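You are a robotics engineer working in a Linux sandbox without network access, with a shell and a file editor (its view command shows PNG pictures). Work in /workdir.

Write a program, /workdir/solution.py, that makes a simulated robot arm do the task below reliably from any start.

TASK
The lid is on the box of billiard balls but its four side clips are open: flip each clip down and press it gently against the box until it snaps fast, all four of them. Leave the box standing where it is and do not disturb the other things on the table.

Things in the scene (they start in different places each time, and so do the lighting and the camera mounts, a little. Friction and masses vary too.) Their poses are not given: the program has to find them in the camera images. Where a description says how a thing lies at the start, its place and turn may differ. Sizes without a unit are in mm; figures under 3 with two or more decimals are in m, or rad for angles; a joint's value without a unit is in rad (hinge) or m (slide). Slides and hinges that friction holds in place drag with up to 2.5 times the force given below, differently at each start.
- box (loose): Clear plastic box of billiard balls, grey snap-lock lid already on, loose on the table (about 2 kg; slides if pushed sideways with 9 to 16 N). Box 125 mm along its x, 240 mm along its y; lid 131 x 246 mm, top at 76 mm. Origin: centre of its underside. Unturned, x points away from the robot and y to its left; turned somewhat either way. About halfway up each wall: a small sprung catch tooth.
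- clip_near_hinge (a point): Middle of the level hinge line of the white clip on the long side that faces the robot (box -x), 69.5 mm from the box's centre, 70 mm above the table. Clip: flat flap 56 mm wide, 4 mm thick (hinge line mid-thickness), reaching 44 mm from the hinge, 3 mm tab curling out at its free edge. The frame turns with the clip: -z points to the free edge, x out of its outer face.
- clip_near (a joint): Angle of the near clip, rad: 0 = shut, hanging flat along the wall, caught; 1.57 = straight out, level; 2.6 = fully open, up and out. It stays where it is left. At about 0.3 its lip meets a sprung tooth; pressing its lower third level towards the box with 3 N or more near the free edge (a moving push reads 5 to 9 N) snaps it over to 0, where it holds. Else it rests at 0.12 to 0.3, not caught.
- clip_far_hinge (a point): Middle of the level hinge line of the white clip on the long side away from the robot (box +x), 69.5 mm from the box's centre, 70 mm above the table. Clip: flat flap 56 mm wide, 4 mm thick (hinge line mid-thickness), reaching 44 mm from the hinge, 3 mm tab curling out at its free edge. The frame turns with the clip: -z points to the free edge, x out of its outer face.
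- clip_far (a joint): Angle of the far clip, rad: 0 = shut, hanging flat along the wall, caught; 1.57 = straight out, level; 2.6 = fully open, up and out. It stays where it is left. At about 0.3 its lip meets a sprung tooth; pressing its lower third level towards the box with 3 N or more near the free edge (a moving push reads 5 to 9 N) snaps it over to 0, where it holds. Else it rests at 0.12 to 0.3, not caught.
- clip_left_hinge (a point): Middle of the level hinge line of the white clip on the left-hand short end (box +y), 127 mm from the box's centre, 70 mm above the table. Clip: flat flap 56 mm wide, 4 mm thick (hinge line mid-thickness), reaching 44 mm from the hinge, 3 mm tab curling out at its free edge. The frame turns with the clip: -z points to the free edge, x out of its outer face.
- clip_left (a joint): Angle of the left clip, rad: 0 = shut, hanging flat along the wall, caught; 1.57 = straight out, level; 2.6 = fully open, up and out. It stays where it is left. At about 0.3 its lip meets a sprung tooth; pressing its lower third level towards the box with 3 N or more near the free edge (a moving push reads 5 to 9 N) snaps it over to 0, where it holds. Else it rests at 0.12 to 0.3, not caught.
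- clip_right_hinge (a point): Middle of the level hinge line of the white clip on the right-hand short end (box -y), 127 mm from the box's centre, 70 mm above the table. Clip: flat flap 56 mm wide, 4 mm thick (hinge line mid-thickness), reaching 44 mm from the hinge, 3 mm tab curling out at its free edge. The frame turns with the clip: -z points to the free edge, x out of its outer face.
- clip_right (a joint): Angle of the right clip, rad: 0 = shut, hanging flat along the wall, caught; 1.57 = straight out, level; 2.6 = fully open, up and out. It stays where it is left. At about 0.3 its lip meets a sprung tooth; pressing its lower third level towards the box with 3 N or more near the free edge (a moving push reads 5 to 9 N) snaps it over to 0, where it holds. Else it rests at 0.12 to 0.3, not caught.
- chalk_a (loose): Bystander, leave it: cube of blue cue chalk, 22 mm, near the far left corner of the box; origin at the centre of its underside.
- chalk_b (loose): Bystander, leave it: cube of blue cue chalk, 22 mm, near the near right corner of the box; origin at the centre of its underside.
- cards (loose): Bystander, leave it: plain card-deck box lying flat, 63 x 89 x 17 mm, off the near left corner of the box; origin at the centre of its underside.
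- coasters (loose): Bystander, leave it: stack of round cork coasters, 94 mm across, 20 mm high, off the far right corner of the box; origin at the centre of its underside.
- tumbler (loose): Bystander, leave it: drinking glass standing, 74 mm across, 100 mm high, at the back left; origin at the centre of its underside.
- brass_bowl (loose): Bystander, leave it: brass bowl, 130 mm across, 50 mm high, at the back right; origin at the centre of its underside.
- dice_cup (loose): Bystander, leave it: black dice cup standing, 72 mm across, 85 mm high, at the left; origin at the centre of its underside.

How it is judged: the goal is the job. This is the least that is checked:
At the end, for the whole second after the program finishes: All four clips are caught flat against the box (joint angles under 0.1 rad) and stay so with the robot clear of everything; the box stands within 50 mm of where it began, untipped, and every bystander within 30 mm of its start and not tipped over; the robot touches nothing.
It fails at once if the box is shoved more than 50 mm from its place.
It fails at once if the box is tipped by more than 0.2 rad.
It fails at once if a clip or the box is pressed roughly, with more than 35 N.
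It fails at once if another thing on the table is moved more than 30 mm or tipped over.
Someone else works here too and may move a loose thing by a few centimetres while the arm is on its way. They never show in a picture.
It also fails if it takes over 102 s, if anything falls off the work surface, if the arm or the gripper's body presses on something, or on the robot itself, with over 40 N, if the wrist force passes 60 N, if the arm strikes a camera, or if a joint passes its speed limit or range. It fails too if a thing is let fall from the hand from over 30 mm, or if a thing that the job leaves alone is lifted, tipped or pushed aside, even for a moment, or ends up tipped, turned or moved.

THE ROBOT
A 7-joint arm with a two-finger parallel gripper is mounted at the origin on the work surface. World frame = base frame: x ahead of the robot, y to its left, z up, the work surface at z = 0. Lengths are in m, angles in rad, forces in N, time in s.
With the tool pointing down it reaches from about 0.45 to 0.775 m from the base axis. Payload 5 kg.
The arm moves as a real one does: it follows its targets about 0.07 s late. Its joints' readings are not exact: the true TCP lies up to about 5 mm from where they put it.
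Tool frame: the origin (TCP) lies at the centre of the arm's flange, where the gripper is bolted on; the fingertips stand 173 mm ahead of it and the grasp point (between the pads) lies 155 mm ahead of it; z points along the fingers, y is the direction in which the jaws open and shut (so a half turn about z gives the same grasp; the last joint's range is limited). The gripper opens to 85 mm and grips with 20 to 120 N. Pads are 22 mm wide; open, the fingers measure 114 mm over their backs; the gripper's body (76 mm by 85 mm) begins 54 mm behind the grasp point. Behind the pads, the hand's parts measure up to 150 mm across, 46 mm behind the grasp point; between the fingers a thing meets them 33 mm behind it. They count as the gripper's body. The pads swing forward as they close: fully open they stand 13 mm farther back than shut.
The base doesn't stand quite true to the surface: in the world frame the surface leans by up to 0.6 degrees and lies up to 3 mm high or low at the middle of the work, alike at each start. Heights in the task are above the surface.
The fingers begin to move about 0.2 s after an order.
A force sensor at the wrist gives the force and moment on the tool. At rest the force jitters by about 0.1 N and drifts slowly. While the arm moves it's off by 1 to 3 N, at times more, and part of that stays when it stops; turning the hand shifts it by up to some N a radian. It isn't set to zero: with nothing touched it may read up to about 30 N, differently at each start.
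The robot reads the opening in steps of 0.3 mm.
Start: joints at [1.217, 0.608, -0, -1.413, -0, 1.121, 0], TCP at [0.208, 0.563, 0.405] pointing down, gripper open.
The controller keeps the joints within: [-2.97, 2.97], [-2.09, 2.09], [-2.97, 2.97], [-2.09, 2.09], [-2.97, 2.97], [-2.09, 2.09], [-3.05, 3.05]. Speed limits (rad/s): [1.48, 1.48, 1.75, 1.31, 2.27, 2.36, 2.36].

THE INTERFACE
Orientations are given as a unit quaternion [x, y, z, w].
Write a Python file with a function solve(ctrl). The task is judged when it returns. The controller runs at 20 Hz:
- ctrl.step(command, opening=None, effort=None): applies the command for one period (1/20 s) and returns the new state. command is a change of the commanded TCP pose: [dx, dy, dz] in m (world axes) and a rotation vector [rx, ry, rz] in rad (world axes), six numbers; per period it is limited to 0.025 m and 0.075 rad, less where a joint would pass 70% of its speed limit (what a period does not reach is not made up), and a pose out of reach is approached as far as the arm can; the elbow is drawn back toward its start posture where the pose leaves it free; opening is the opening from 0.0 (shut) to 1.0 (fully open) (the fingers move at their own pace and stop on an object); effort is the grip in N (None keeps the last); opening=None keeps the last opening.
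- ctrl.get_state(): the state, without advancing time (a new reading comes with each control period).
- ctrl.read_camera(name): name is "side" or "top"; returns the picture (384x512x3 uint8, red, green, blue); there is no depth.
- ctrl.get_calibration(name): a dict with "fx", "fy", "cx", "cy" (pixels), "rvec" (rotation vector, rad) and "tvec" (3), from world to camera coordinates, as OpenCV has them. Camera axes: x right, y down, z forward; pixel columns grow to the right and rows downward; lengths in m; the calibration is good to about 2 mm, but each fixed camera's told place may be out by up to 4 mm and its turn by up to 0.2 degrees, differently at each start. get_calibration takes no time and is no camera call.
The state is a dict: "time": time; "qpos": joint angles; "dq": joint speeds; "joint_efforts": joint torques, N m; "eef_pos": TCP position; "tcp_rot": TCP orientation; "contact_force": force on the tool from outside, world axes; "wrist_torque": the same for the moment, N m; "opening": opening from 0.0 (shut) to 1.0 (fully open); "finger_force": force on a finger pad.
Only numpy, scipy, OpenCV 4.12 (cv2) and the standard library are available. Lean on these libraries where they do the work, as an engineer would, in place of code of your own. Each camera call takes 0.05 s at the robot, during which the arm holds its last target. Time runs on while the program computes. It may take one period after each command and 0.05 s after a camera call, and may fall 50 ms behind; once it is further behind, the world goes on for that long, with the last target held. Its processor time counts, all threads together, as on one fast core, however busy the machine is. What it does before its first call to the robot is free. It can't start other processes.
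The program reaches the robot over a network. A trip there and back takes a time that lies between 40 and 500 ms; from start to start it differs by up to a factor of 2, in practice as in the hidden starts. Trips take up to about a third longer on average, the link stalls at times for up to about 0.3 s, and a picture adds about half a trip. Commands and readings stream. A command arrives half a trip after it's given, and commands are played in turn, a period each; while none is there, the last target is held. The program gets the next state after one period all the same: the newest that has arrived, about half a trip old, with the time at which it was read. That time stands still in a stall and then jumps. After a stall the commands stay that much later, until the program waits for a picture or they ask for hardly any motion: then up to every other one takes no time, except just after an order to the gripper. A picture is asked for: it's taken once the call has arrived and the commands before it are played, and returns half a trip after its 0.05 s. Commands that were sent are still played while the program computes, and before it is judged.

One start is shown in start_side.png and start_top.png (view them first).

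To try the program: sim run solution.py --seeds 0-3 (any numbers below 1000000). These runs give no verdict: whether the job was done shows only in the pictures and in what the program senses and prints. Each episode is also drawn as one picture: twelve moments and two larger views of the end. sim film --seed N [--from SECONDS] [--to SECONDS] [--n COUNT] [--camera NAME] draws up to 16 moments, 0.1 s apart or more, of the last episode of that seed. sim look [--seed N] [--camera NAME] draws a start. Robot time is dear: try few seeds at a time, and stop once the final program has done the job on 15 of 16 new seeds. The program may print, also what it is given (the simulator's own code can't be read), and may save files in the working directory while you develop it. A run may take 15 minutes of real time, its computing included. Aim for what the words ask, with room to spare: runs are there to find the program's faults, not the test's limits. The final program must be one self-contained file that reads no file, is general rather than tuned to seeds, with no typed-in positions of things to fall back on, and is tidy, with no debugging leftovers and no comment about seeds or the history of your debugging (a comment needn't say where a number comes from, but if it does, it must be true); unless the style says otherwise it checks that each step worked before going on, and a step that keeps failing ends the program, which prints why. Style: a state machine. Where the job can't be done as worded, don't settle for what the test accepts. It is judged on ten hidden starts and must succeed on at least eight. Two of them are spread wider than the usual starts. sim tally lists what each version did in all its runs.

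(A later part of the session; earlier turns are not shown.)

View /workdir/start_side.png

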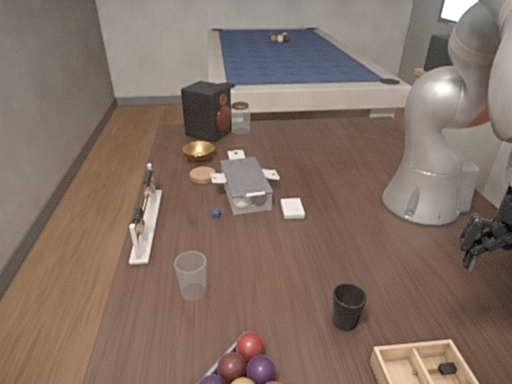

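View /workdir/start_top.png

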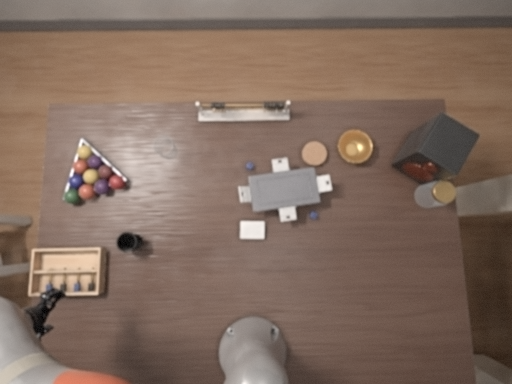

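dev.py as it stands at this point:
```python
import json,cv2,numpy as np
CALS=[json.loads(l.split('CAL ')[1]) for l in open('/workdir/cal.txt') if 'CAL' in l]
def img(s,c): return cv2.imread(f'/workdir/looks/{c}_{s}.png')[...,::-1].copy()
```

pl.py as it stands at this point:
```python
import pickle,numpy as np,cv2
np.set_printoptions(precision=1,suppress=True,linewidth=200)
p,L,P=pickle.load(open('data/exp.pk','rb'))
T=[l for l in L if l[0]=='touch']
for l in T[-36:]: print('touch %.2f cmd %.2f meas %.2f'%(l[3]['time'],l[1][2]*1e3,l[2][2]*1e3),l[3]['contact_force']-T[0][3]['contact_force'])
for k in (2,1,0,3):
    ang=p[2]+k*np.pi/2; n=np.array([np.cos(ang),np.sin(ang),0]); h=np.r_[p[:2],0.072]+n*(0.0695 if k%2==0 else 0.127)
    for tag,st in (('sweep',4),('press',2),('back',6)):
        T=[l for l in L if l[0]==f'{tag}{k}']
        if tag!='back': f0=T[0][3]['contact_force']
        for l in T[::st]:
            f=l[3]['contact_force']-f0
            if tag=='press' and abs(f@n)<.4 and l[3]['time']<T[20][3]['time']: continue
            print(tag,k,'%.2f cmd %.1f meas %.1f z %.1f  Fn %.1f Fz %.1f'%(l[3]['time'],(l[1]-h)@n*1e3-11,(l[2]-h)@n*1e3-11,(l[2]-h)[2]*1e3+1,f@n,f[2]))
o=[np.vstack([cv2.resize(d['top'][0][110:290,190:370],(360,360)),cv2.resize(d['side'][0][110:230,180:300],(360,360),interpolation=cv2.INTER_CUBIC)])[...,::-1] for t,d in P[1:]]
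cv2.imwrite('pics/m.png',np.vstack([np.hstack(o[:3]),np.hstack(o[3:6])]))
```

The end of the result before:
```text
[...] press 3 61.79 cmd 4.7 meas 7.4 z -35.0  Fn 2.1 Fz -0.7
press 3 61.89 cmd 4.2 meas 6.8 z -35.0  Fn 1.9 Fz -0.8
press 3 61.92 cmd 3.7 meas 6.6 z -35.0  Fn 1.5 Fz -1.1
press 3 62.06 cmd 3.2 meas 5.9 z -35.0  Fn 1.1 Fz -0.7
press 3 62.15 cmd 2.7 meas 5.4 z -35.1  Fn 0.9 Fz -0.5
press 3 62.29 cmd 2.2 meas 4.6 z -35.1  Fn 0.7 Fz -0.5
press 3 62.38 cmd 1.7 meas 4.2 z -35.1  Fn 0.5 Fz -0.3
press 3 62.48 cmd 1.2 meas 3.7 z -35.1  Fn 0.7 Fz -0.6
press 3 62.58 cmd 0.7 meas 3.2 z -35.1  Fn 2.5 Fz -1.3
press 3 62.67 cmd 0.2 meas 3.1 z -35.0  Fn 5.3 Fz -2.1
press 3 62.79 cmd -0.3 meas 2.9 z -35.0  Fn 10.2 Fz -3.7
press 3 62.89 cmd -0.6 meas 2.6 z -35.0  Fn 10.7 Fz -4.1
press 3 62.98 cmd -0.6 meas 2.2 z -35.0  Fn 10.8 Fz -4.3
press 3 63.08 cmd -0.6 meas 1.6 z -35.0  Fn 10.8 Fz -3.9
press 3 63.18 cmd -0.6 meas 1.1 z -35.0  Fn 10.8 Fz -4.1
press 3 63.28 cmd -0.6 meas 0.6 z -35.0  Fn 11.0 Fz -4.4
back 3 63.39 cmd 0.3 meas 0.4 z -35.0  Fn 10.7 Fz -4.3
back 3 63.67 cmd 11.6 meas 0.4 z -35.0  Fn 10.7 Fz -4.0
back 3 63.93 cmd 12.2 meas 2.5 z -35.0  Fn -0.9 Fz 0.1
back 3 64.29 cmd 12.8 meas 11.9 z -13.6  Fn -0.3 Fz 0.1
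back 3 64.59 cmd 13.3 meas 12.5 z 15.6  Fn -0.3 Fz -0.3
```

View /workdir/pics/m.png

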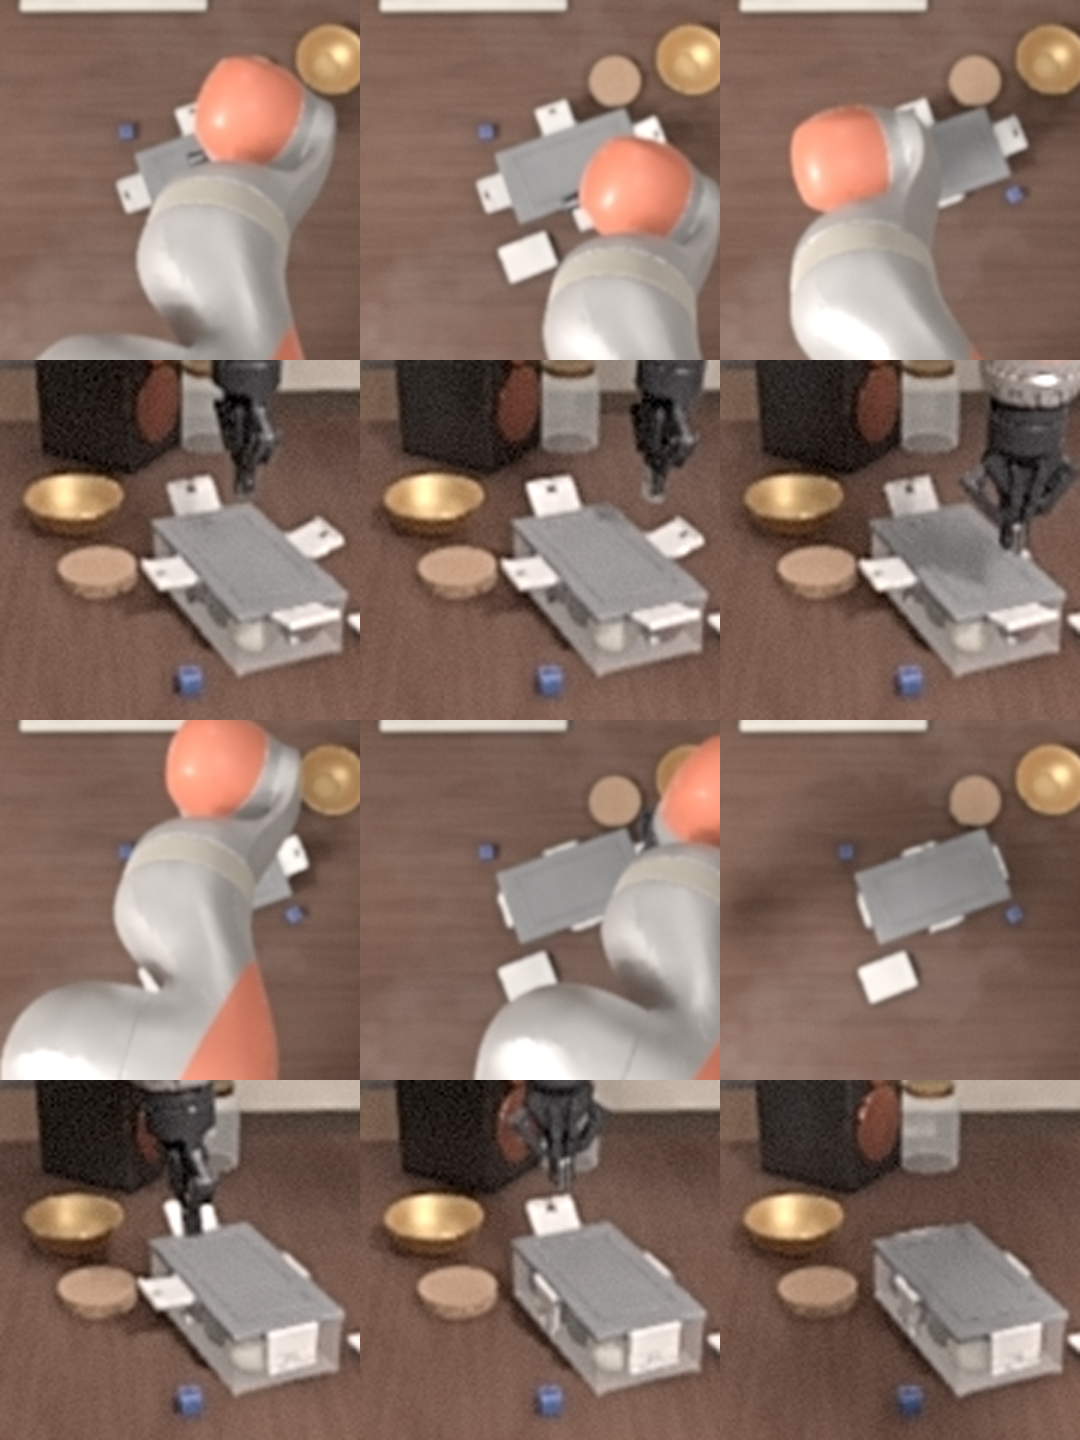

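```bash
cd /workdir; python3 - <<'E'
s=open('exp.py').read()
i=s.index("    try:\n")
s=s[:i]+'''
    a.glide([np.r_[p[:2],0.15]],0.3,orient(frame(0)[0],0)[0])
    for k,sg,o in ((2,1,15),(0,0,23)):
        n,h=frame(k); h=h+UP*0.002; t=0.06; r=orient(n,t)[sg]
        P=lambda o,z: h+n*(o*1e-3+0.011*np.cos(t))+UP*(z*1e-3-0.011*np.sin(t))
        a.glide([P(-20,65)],0.2,r); a.glide([P(-20,22),P(4,17),P(14,9),P(o,0),P(o,-29)],0.06); a.hold(12)
        f0=a.state['contact_force']; z=-29; last=0
        for i in range(200):
            f=a.state['contact_force']-f0; m=a.measured()[0]
            if z<-46 or np.linalg.norm(f)>20: break
            if m[2]-a.tip[2]<0.0012: z-=0.15
            a.send(P(o,z),a.rot)
            if i%4==0: print(k,'z %.1f Fn %.1f Fz %.1f'%((m-P(0,0))[2]*1e3,f@n,f[2]))
        a.glide([P(o,65)],0.1)
'''
open('exp2.py','w').write(s)
E
sim run exp2.py --seeds 0
```

```text
seed 0: ran (27.65 s)
  peaks (forces smoothed over 0.04 s; joint_speed as a share of its limit): {'wrist_N': 25.9, 'joint_speed': 0.56}
  printed:
    [ 0.55307629 -0.15664062  0.33773715]
    2 z -29.0 Fn 0.0 Fz 0.0
    2 z -29.0 Fn 0.0 Fz -0.1
    2 z -29.0 Fn -0.1 Fz -0.2
    2 z -29.3 Fn 0.0 Fz -0.0
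    2 z -30.0 Fn -0.0 Fz 0.3
    2 z -30.4 Fn 0.1 Fz 0.3
    2 z -30.9 Fn 0.2 Fz 0.2
    2 z -31.4 Fn 0.0 Fz -0.0
    2 z -31.8 Fn 0.3 Fz 0.3
    2 z -32.3 Fn 0.3 Fz 0.1
    2 z -32.8 Fn -0.0 Fz 0.4
    2 z -33.2 Fn -0.1 Fz 0.2
    2 z -33.7 Fn -0.0 Fz 0.4
    2 z -34.1 Fn 0.3 Fz 0.3
    2 z -34.6 Fn 0.1 Fz 0.2
    2 z -35.2 Fn -0.0 Fz 0.3
    2 z -35.5 Fn -0.1 Fz 0.4
    2 z -36.1 Fn 0.0 Fz 0.3
    2 z -36.5 Fn -1.2 Fz 2.8
    2 z -36.7 Fn -1.8 Fz 4.4
    2 z -37.1 Fn -4.0 Fz 9.2
    2 z -37.4 Fn -5.7 Fz 13.2
    2 z -37.6 Fn -6.7 Fz 15.8
    0 z -29.0 Fn 0.0 Fz 0.0
    0 z -29.0 Fn 0.4 Fz -0.7
    0 z -29.0 Fn 0.4 Fz -0.8
    0 z -29.3 Fn -0.4 Fz 0.0
    0 z -30.0 Fn -0.6 Fz 0.4
    0 z -30.3 Fn -0.8 Fz 0.5
    0 z -30.7 Fn -1.0 Fz 1.1
    0 z -31.2 Fn -1.3 Fz 1.5
    0 z -31.7 Fn -1.5 Fz 2.0
    0 z -32.1 Fn -2.0 Fz 2.6
    0 z -32.6 Fn 1.9 Fz -2.1
    0 z -33.2 Fn 1.8 Fz -2.3
    0 z -33.5 Fn 2.1 Fz -2.3
    0 z -34.0 Fn 2.0 Fz -2.1
    0 z -34.7 Fn 2.1 Fz -2.0
    0 z -35.1 Fn 2.0 Fz -2.0
    0 z -35.4 Fn 1.9 Fz -2.0
    0 z -36.1 Fn 2.4 Fz -2.1
    0 z -36.4 Fn 2.2 Fz -2.3
    0 z -36.9 Fn 2.1 Fz -2.3
    0 z -37.5 Fn 2.1 Fz -2.3
    0 z -37.8 Fn 2.0 Fz -2.2
    0 z -38.3 Fn 2.1 Fz -2.4
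    0 z -38.9 Fn 2.4 Fz -2.5
    0 z -39.3 Fn 2.1 Fz -2.2
    0 z -39.8 Fn 2.1 Fz -2.5
    0 z -40.2 Fn 2.2 Fz -2.4
    0 z -40.4 Fn 2.3 Fz -2.2
    0 z -41.0 Fn 2.2 Fz -2.9
    0 z -41.4 Fn 1.8 Fz -2.9
    0 z -42.1 Fn 1.6 Fz -2.9
    0 z -42.4 Fn 1.8 Fz -2.8
    0 z -43.0 Fn 2.1 Fz -2.9
    0 z -43.5 Fn 1.7 Fz -2.9
    0 z -44.0 Fn 1.7 Fz -3.0
    0 z -44.2 Fn 1.7 Fz -3.3
    0 z -44.9 Fn 1.9 Fz -3.0
seed 0 drawn, picture: /workdir/pics/film_29_0.png
1 run
```

```bash
cd /workdir; cat > solution.py <<'E'
"""Snap the four side clips of a lidded box shut.

The top camera finds the lid. For each clip the shut fingers, used as one fingertip, fold the
flap down along an arc about its hinge and then press it home under force feedback. A clip
counts as caught when the wrist has felt the tooth resist, give way, and the flap reach the
wall. Just before each clip the side camera checks that nobody has moved the box.
"""
from enum import Enum, auto

import cv2
import numpy as np
from scipy.optimize import least_squares
from scipy.spatial.transform import Rotation

MM = 0.001
UP = np.array([0.0, 0.0, 1.0])

# The box.
LID_HALF = np.array([65.5, 123.0]) * MM
LID_TOP = 76 * MM
LID_OVERHANG = 3 * MM
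HINGE_HEIGHT = 70 * MM
CLIP_HALF_WIDTH = 28 * MM
CLIP_FACE = 2 * MM  # outer face of a shut clip, out from its hinge line
HINGES = {"near": (-69.5 * MM, 0.0), "far": (69.5 * MM, 0.0),
          "left": (0.0, 127 * MM), "right": (0.0, -127 * MM)}

# The robot.
PERIOD = 0.05
TIP_LENGTH = 0.173  # flange to fingertips
WRIST_TO_TIP = 0.126 + TIP_LENGTH
SHOULDER = np.array([0.0, 0.0, 0.36])
EASY_SPAN = (0.425, 0.795)  # shoulder-to-wrist distances that leave the elbow room to move
FULL_SPAN = (0.415, 0.812)
TIP_HALF = np.array([11.0, 8.0]) * MM  # shut fingertips along the tool's x and y
TRAVEL_SPEED, LIFT_SPEED, FOLD_SPEED, PRESS_SPEED = 0.3, 0.1, 0.05, 0.008
TURN_SPEED = 0.8

# Paths of the fingertip's inner edge, as (out, up) from the hinge. They stay about 31 mm from
# it, because a tip that slides out along a nearly shut flap wedges on the tab at about 39 mm.
HOVER = np.array([-21, 70]) * MM
FOLD_PATH = np.array([(-21, 22), (3, 17), (12, 9), (16, 0), (16, -21)]) * MM
PRESS_PATH = np.array([(16, -21), (14, -27), (8, -30), (2, -31), (-14, -31)]) * MM
LOW_PRESS = -38 * MM  # height of a second, level press, nearer the free edge
BACK_OFF = 10 * MM

# Pressing. The arm is stiff and its readings are late, so the force is kept low by limiting how
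# far the command may lead the last reading: before the tooth, on it, and once past it.
LEAD_FREE, LEAD_TOOTH, LEAD_SEAT = 4 * MM, 2 * MM, 1.1 * MM
TOOTH_FORCE = 3.0
SEAT_FORCE = 3.5
FIRM_FORCE = 8.5  # at about this push the box may begin to slide
STOP_FORCE = 15.0

MAX_TRIES = 3
TIME_LIMIT = 96.0


class Failure(Exception):
    """The job cannot go on."""


def turn(yaw):
    c, s = np.cos(yaw), np.sin(yaw)
    return np.array([[c, -s], [s, c]])


def bearing(point):
    return np.arctan2(point[1], point[0])


class Polyline:
    def __init__(self, points):
        self.points = np.asarray(points)
        self.marks = np.r_[0, np.cumsum(np.linalg.norm(np.diff(self.points, axis=0), axis=1))]
        self.length = self.marks[-1]

    def at(self, distance):
        return np.array([np.interp(distance, self.marks, c) for c in self.points.T])


# ---------------------------------------------------------------------------------- vision

class View:
    """One picture, read in the plane of the lid's top."""

    def __init__(self, ctrl, camera):
        self.image = ctrl.read_camera(camera).astype(np.float32)
        c = ctrl.get_calibration(camera)
        rot = Rotation.from_rotvec(c["rvec"]).as_matrix()
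        lens = np.array([[c["fx"], 0, c["cx"]], [0, c["fy"], c["cy"]], [0, 0, 1]])
        self.eye = -rot.T @ c["tvec"]
        self.homography = lens @ np.c_[rot[:, :2], rot[:, 2] * LID_TOP + c["tvec"]]

    def sample(self, xy):
        """Colours at a two-dimensional array of world points."""
        pixels = cv2.perspectiveTransform(xy.astype(np.float32), self.homography)
        return cv2.remap(self.image, pixels, None, cv2.INTER_LINEAR, borderMode=cv2.BORDER_REPLICATE)


def grid(rows, columns, cell):
    """Points (x, y) about the origin, reaching this many cells each way."""
    return np.moveaxis(np.mgrid[-rows:rows + 1, -columns:columns + 1], 0, -1) * cell


def redness(colours):
    return colours[..., 0] - colours[..., 1:].mean(-1)


def search_lid(view, centre, reach):
    """Rough pose (x, y, yaw) of the best grey, lid-sized rectangle on the brown table."""
    cell, half = 5 * MM, 30
    area = centre + grid(*(half + int(r / cell) for r in reach), cell)
    grey = -np.clip(redness(np.log(view.sample(area) + 4)), 0.0, 0.3)
    patch = grid(half, half, cell)
    matches = []
    for yaw in np.linspace(-np.pi / 2, np.pi / 2, 45):
        local = np.abs(patch @ turn(yaw))
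        beyond = (local - LID_HALF).max(-1)
        inside = beyond < 0
        around = ~inside & (beyond < 16 * MM) & (local.min(-1) > CLIP_HALF_WIDTH + 6 * MM)
        kernel = (inside / inside.sum() - around / around.sum()).astype(np.float32)
        _, score, _, (column, row) = cv2.minMaxLoc(cv2.matchTemplate(grey, kernel, cv2.TM_CCORR))
        matches.append((score, *area[row + half, column + half], yaw))
    return np.array(max(matches)[1:])


def lid_outline():
    """Points on the lid's edge, clear of the clips, and their outward normals."""
    points, normals = [], []
    for across, along in (np.eye(2), np.eye(2)[::-1]):
        offsets = np.arange(CLIP_HALF_WIDTH + 10 * MM, LID_HALF @ along - 5 * MM, 4 * MM)
        for normal in (across, -across):
            for offset in np.r_[-offsets, offsets]:
                points.append(normal * LID_HALF + offset * along)
                normals.append(normal)
    return np.array(points), np.array(normals)


def fit_lid(view, pose):
    """Refine the pose on the box's silhouette; also give the share of the outline that fits."""
    points, normals = lid_outline()

    def misses(q, edges):
        return (((edges - q[:2]) @ turn(q[2]) - points) * normals).sum(1)

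    for span in (14 * MM, 8 * MM):
        p, n = pose[:2] + points @ turn(pose[2]).T, normals @ turn(pose[2]).T
        # On the sides that face the camera the silhouette is the foot of the wall.
        wall = np.maximum(0, ((view.eye[:2] - p) * n).sum(1) * LID_TOP / view.eye[2] - LID_OVERHANG)
        weights = np.where(wall < MM, 1.0, 0.4)
        steps = np.arange(-span, span, 0.5 * MM)
        strips = view.sample(p[:, None] + (wall[:, None] + steps)[..., None] * n[:, None])
        slope = np.gradient(cv2.GaussianBlur(strips, (13, 1), 3), axis=1)
        strength = np.hypot(4 * np.maximum(0, redness(slope)), slope.mean(-1))
        edges = p + steps[strength.argmax(1), None] * n
        pose = least_squares(lambda q: weights * misses(q, edges), pose,
                             loss="cauchy", f_scale=MM, x_scale=[1, 1, 10]).x
    return pose, np.mean(np.abs(misses(pose, edges)) < 3 * MM)


def lid_shift(before, after, pose):
    """How far the lid has moved between two views from the same camera."""
    cell, half, reach = 2.5 * MM, 64, 32

    def detail(view, size):
        logs = np.log(view.sample(pose[:2] + grid(size, size, cell)) + 8)
        bands = cv2.GaussianBlur(logs, None, 1.0) - cv2.GaussianBlur(logs, None, 3.0)
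        # Saturated, so that the black hand and the white clips do not outweigh the lid's edges.
        return np.tanh(np.dstack([bands.mean(-1), 3 * redness(bands)]) / 0.05)

    on_lid = (np.abs(grid(half, half, cell) @ turn(pose[2])) - LID_HALF).max(-1) < 10 * MM
    template = detail(before, half) * on_lid[..., None]
    scores = cv2.matchTemplate(detail(after, half + reach), template, cv2.TM_CCORR)
    return np.linalg.norm(np.array(cv2.minMaxLoc(scores)[3]) - reach) * cell


# ---------------------------------------------------------------------------------- motion

def hand_rotation(heading):
    """The hand pointing straight down, its x axis at this heading."""
    return Rotation.from_euler("xz", [np.pi, heading])


def wrist_of(tip, rot):
    return tip - rot.apply(UP) * WRIST_TO_TIP


def eased(duration, ramp=6):
    """Progress from 0 to 1, period by period, with a gentle start and stop."""
    count = int(duration / PERIOD) + ramp
    rates = np.minimum(np.minimum(np.arange(1, count + 1), np.arange(count, 0, -1)), ramp)
    return np.cumsum(rates) / rates.sum()


class Arm:
    """Moves the shut fingertips. `tip` and `rot` are the commanded pose."""

    def __init__(self, ctrl):
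        self.ctrl = ctrl
        self.state = ctrl.get_state()
        self.tip, self.rot = self.measured()
        self.zero = np.array(self.state["contact_force"])

    def measured(self):
        rot = Rotation.from_quat(self.state["tcp_rot"])
        return self.state["eef_pos"] + rot.apply(UP) * TIP_LENGTH, rot

    def lead(self):
        return np.linalg.norm(self.tip - self.measured()[0])

    def force(self):
        return self.state["contact_force"] - self.zero

    def send(self, tip, rot):
        shift = tip - self.tip - (rot.apply(UP) - self.rot.apply(UP)) * TIP_LENGTH
        self.state = self.ctrl.step(np.r_[shift, (rot * self.rot.inv()).as_rotvec()], opening=0.0, effort=60)
        self.tip, self.rot = tip, rot

    def hold(self):
        self.send(self.tip, self.rot)

    def tare(self):
        readings = []
        for _ in range(5):
            self.hold()
            readings.append(self.state["contact_force"])
        self.zero = np.mean(readings, axis=0)

    def settle(self, max_force=np.inf):
        """Wait for the readings to reach the command; False if they do not, or the force is high."""
        for _ in range(int(2.0 / PERIOD)):
            if np.linalg.norm(self.force()) > max_force:
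                return False
            if self.lead() < 0.7 * MM and (self.rot * self.measured()[1].inv()).magnitude() < 0.01:
                return True
            self.hold()
        # The controller drops what it cannot reach in a period, so go on from where the arm is.
        self.tip, self.rot = self.measured()
        return False

    def follow(self, points, speed, max_force=np.inf):
        """Run through the points without turning the hand; False if stopped by the force."""
        path = Polyline([self.tip, *points])
        for progress in eased(path.length / speed):
            if np.linalg.norm(self.force()) > max_force:
                return False
            self.send(path.at(progress * path.length), self.rot)
        return True

    def swing(self, tip, rot):
        """Move to a pose with the wrist going round the base, which keeps it within reach."""
        def polar(t, r):
            wrist = wrist_of(t, r)
            return np.array([np.hypot(*wrist[:2]), bearing(wrist), t[2]])

        start, goal, first = polar(self.tip, self.rot), polar(tip, rot), self.rot
        rotation = (rot * first.inv()).as_rotvec()
        distance = np.linalg.norm((goal - start) * [1.5, max(start[0], goal[0]), 1])
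        for progress in eased(max(distance / TRAVEL_SPEED, np.linalg.norm(rotation) / TURN_SPEED)):
            radius, angle, height = start + progress * (goal - start)
            now = Rotation.from_rotvec(progress * rotation) * first
            xy = turn(angle)[:, 0] * radius + now.apply(UP)[:2] * WRIST_TO_TIP
            self.send(np.r_[xy, height], now)

    def travel(self, tip, rot):
        for _ in range(MAX_TRIES):
            self.swing(tip, rot)
            if self.settle():
                return
        raise Failure(f"the arm does not reach {np.round(tip, 3)}")


class Clip:
    """One clip's place, and a way of holding the hand that reaches all round it."""

    def __init__(self, name, box):
        self.name = name
        offset = turn(box[2]) @ HINGES[name]
        self.hinge = np.r_[box[:2] + offset, HINGE_HEIGHT]
        self.out = np.r_[offset / np.linalg.norm(offset), 0.0]
        # Of the two equivalent headings, the one that keeps the last joint near its middle.
        upright = hand_rotation(bearing(self.out if self.out[:2] @ box[:2] > 0 else -self.out))

        # A slight tilt away from the box keeps the knuckles off the lid. Close to the base the
        # hand also leans along the wall, to give the elbow room.
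        options = []
        for tilt in (0.06, 0.03, 0.0):
            tilted = Rotation.from_rotvec(np.cross(UP, self.out) * tilt) * upright
            for lean in np.linspace(-0.8, 0.8, 17):
                rot = Rotation.from_rotvec(self.out * lean) * tilted
                spans = np.linalg.norm(wrist_of(self.tip_at(np.r_[[HOVER], FOLD_PATH, PRESS_PATH], rot), rot)
                                       - SHOULDER, axis=1)
                if FULL_SPAN[0] <= spans.min() and spans.max() <= FULL_SPAN[1]:
                    strain = max(0, EASY_SPAN[0] - spans.min(), spans.max() - EASY_SPAN[1])
                    options.append((100 * strain + abs(lean) - 5 * tilt, rot))
        if not options:
            raise Failure(f"the {name} clip is out of the arm's reach")
        self.rot = min(options, key=lambda option: option[0])[1]

    def tip_at(self, places, rot=None):
        """Where the fingertips' centre goes to put their lowest inner corner at (out, up)."""
        x, y, _ = (self.rot if rot is None else rot).as_matrix().T
        corner = -x * np.sign(x @ self.out) * TIP_HALF[0] - UP * abs(y[2]) * TIP_HALF[1]
        return self.hinge + np.asarray(places) @ [self.out, UP] - corner

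    def place_of(self, tip):
        return np.array([self.out, UP]) @ (tip - self.tip_at([0.0, 0.0]))


class Felt(Enum):
    SNAP = "the tooth gave way and the flap reached the wall"
    SOLID = "it stood firm without a snap"
    BLOCKED = "the fingertip was blocked"
    NOTHING = "no snap was felt"


def press(arm, clip, places):
    """Push slowly along a path; give what was felt and how far out from the hinge it ended."""
    path = Polyline(clip.tip_at(places))
    done, waited, lead = 0.0, 0.0, LEAD_FREE
    peak, valley, firm_from = 0.0, None, None
    while True:
        push, out = arm.force() @ clip.out, clip.place_of(arm.measured()[0])[0]
        if valley is not None:
            valley = min(valley, push)
            if push > valley + SEAT_FORCE:
                return Felt.SNAP, out
        else:
            peak = max(peak, push)
            if peak > TOOTH_FORCE:
                lead = LEAD_TOOTH
                if push < 0.4 * peak:
                    valley, lead = push, LEAD_SEAT
            firm_from = (out if firm_from is None else firm_from) if push > FIRM_FORCE else None
            if push > STOP_FORCE or (firm_from is not None and firm_from - out > 3 * MM):
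                return Felt.SOLID, out
        if np.linalg.norm(arm.force()) > 1.3 * STOP_FORCE:
            return Felt.BLOCKED, out
        if waited > 2.0:
            return (Felt.BLOCKED if done < path.length else Felt.NOTHING), out

        advance = np.clip(min(lead - arm.lead(), path.length - done), 0.0, PRESS_SPEED * PERIOD)
        waited = waited + PERIOD if advance < 0.02 * MM else 0.0
        done += advance
        arm.send(path.at(done), arm.rot)


# --------------------------------------------------------------------------- state machine

class State(Enum):
    LOCATE = auto()
    APPROACH = auto()
    CONFIRM = auto()
    FOLD = auto()
    PRESS = auto()
    PRESS_LOW = auto()
    NEXT_CLIP = auto()
    STAND_ASIDE = auto()
    DONE = auto()


class Job:
    """Each state is a method that does one step, checks it and names the next state."""

    def __init__(self, ctrl):
        self.ctrl = ctrl
        self.arm = Arm(ctrl)
        self.box = None  # (x, y, yaw) as the top camera saw it
        self.correction = np.zeros(3)  # from there to where the arm felt it
        self.side_view = None
        self.todo = list(HINGES)
        self.clip = None
        self.setbacks = 0

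    def run(self):
        steps = {State.LOCATE: self.locate, State.APPROACH: self.approach, State.CONFIRM: self.confirm,
                 State.FOLD: self.fold, State.PRESS: self.press, State.PRESS_LOW: self.press_low,
                 State.NEXT_CLIP: self.next_clip, State.STAND_ASIDE: self.stand_aside}
        state = State.LOCATE
        try:
            while state is not State.DONE:
                if self.arm.state["time"] > TIME_LIMIT:
                    raise Failure("out of time")
                state = steps[state]()
            print("done: all four clips are caught")
        except Failure as why:
            print(f"failed: {why}; clips not confirmed shut: {', '.join(self.todo) or 'none'}")
            self.lift()
        self.arm.settle()

    def setback(self, why, then):
        self.setbacks += 1
        if self.setbacks > MAX_TRIES:
            raise Failure(why)
        print(f"{why}; trying again")
        return then

    def lift(self):
        """Take the fingertip off the clip, if it is down there, and up above the box."""
        if self.clip is None:
            return
        out, up = self.clip.place_of(self.arm.tip)
        if up < HOVER[1] - MM:
            out += BACK_OFF if up < FOLD_PATH[-1, 1] - MM else 0.0
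            self.arm.follow(self.clip.tip_at([(out, up), (out, HOVER[1])]), LIFT_SPEED)

    def locate(self):
        view = View(self.ctrl, "top")
        if self.box is None:
            rough = search_lid(view, (0.58, 0.0), (0.22, 0.42))  # the arm's working area
        else:
            rough = search_lid(view, self.box[:2], (0.1, 0.1))
        pose, share = fit_lid(view, rough)
        if share < 0.65:
            return self.setback("the lid is not found in the top picture", State.LOCATE)
        if self.box is None:
            # The end that points to the middle of the table has more room round it: doing it
            # first lets the other end be approached with the position corrected by touch.
            self.todo[2:] = ["right", "left"] if pose[1] > 0 else ["left", "right"]
        self.box = pose
        self.side_view = View(self.ctrl, "side")
        print(f"box at x {pose[0]:.3f}, y {pose[1]:.3f}, turned {pose[2]:.2f}")
        return State.APPROACH

    def approach(self):
        self.clip = Clip(self.todo[0], self.box + self.correction)
        self.arm.travel(self.clip.tip_at(HOVER), self.clip.rot)
        if self.arm.state["opening"] > 0.03:
            return self.setback("the fingers are not shut", State.APPROACH)
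        return State.CONFIRM

    def confirm(self):
        view = View(self.ctrl, "side")
        shift = lid_shift(self.side_view, view, self.box)
        if shift > 6 * MM:
            return self.setback(f"the box has moved by about {shift / MM:.0f} mm", State.STAND_ASIDE)
        self.side_view = view
        return State.FOLD

    def fold(self):
        self.arm.tare()
        if self.arm.follow(self.clip.tip_at(FOLD_PATH), FOLD_SPEED, STOP_FORCE) and self.arm.settle(STOP_FORCE):
            return State.PRESS
        return self.setback(f"the {self.clip.name} clip does not fold down freely", State.STAND_ASIDE)

    def press(self):
        felt, out = press(self.arm, self.clip, PRESS_PATH)
        if felt is Felt.SNAP:
            return self.caught(felt, out)
        then = State.STAND_ASIDE if felt is Felt.NOTHING else State.PRESS_LOW
        return self.setback(f"{self.clip.name} clip: {felt.value}", then)

    def press_low(self):
        """Come off the flap and press it again, level and with more leverage."""
        out, up = self.clip.place_of(self.arm.tip)
        start = (out + 1.5 * BACK_OFF, LOW_PRESS)
        self.arm.follow(self.clip.tip_at([(start[0], up), start]), FOLD_SPEED)
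        self.arm.settle()
        felt, out = press(self.arm, self.clip, [start, (out - BACK_OFF, LOW_PRESS)])
        # No tooth withstands a firm push this near the free edge: a solid flap is already home.
        if felt in (Felt.SNAP, Felt.SOLID):
            return self.caught(felt, out)
        return self.setback(f"{self.clip.name} clip: {felt.value}", State.STAND_ASIDE)

    def caught(self, felt, out):
        print(f"{self.clip.name} clip caught: {felt.value}, {(out - CLIP_FACE) / MM:+.1f} mm from where expected")
        if felt is Felt.SNAP:
            self.correction[:2] += self.clip.out[:2] * (out - CLIP_FACE)
        self.todo.pop(0)
        self.setbacks = 0
        return State.NEXT_CLIP

    def next_clip(self):
        self.lift()
        return State.APPROACH if self.todo else State.DONE

    def stand_aside(self):
        """Swing the arm out of the top camera's view of the box."""
        self.lift()
        angle = bearing(self.box) + 0.95
        self.arm.travel(np.r_[turn(angle)[:, 0] * 0.5, 0.2], hand_rotation(angle))
        return State.LOCATE


def solve(ctrl):
    Job(ctrl).run()
E
cat > mk.py <<'E'
# dev only: solution.py plus a recorder
s=open('/workdir/solution.py').read()
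import sys
extra=open(sys.argv[1]).read() if len(sys.argv)>1 else ''
s+='''
import pickle,time as _t
'''+extra+'''
_solve=solve
class _Rec:
    def __init__(s,c): s.c=c; s.log=[]; s.pics=[]; s.tag=''
    def step(s,*a,**k):
        st=s.c.step(*a,**k); s.log.append((s.tag,st)); return st
    def get_state(s): return s.c.get_state()
    def get_calibration(s,n): return s.c.get_calibration(n)
    def read_camera(s,n):
        im=s.c.read_camera(n); s.pics.append((n,s.c.get_state()['time'],im,s.c.get_calibration(n))); return im
_press=press
def press(arm,clip,places):
    i=len(arm.ctrl.log); r=_press(arm,clip,places)
    L=[st for _,st in arm.ctrl.log[i:]]
    tr=np.array([[*clip.place_of(st['eef_pos']+Rotation.from_quat(st['tcp_rot']).apply(UP)*TIP_LENGTH)*1e3,(st['contact_force']-arm.zero)@clip.out,(st['contact_force']-arm.zero)[2]] for st in L])
    arm.ctrl.traces.append((clip.name,tr))
    on=np.argmax(tr[:,2]>2.5); z=clip.rot.apply(UP)
    print('   [%s t=%.1f dur %.1f onset %.1f travel %.1f pre %.1f peak %.1f Fz %.1f/%.1f off-vertical %.2f]'%(clip.name,L[-1]['time'],L[-1]['time']-L[0]['time'],tr[on,0],tr[on,0]-tr[-1,0],np.median(tr[:max(on,1),2]),tr[tr[:,0]>tr[-1,0]+2,2].max(),tr[:,3].max(),tr[:,3].min(),np.arccos(-z[2])))
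    return r
_ls=lid_shift
def lid_shift(*a):
    r=_ls(*a); print('   [shift %.1f]'%(r*1e3),end=''); return r
def solve(ctrl):
    r=_Rec(ctrl); r.traces=[]
    try: _solve(r)
    finally:
        q=np.array([st['qpos'] for _,st in r.log]); print('   [|q| max',np.abs(q).max(0).round(2),']')
        pickle.dump((r.log,r.pics,r.traces),open('/workdir/data/r_%.4f.pk'%r.pics[0][3]['tvec'][1],'wb')); print('   [r_%.4f]'%r.pics[0][3]['tvec'][1])
'''
open('/workdir/devrun.py','w').write(s)
E
cat > t6.py <<'E'
from dev import *
import solution as S, pickle, time
class C:
    def __init__(s,im,k): s.im,s.k=im,k
    def read_camera(s,n): return s.im
    def get_calibration(s,n): return s.k
V=lambda im,k:S.View(C(im,k),'')
p,L,P=pickle.load(open('data/exp.pk','rb'))
t=time.process_time()
print([S.lid_shift(V(*P[i][1]['side']),V(*P[i+1][1]['side']),p) for i in range(len(P)-1)],(time.process_time()-t)/6)
k={q:np.mean([c['top'][q] for c in CALS],0) for q in CALS[0]['top']}
sh=[];off=[]
for s in range(120):
    v=V(img(s,'top'),CALS[s]['top'] if s<24 else k)
    p,share=S.fit_lid(v,S.search_lid(v,(0.58,0),(0.22,0.42)));sh.append(share)
    t=time.process_time()
    try: o=[np.arccos(-S.Clip(n,p).rot.apply(S.UP)[2]) for n in S.HINGES]
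    except S.Failure as e: print(s,p,e); continue
    if max(o)>.45 or min(o)<.05: print(s,p.round(3),np.round(o,2),round((time.process_time()-t)/4,3))
print(np.sort(sh[:24]).round(2),np.sort(sh[24:])[:10].round(2))
E
python3 t6.py
```

```text
[np.float64(0.0), np.float64(0.0), np.float64(0.0025), np.float64(0.005590169943749474), np.float64(0.0025), np.float64(0.0025)] 0.019416819333333318
18 [ 0.468 -0.206 -0.442] [0.5  0.06 0.06 0.06] 0.003
41 [0.508 0.024 0.048] [0.6  0.06 0.06 0.06] 0.004
45 [0.494 0.182 0.358] [0.   0.06 0.06 0.06] 0.004
85 [0.479 0.07  0.122] [0.7  0.06 0.06 0.06] 0.004
117 [ 0.504 -0.085 -0.101] [0.5  0.06 0.06 0.06] 0.003
[0.95 0.95 0.95 0.96 0.99 0.99 0.99 1.   1.   1.   1.   1.   1.   1.
 1.   1.   1.   1.   1.   1.   1.   1.   1.   1.  ] [0.52 0.53 0.54 0.58 0.58 0.59 0.6  0.62 0.66 0.67]
```

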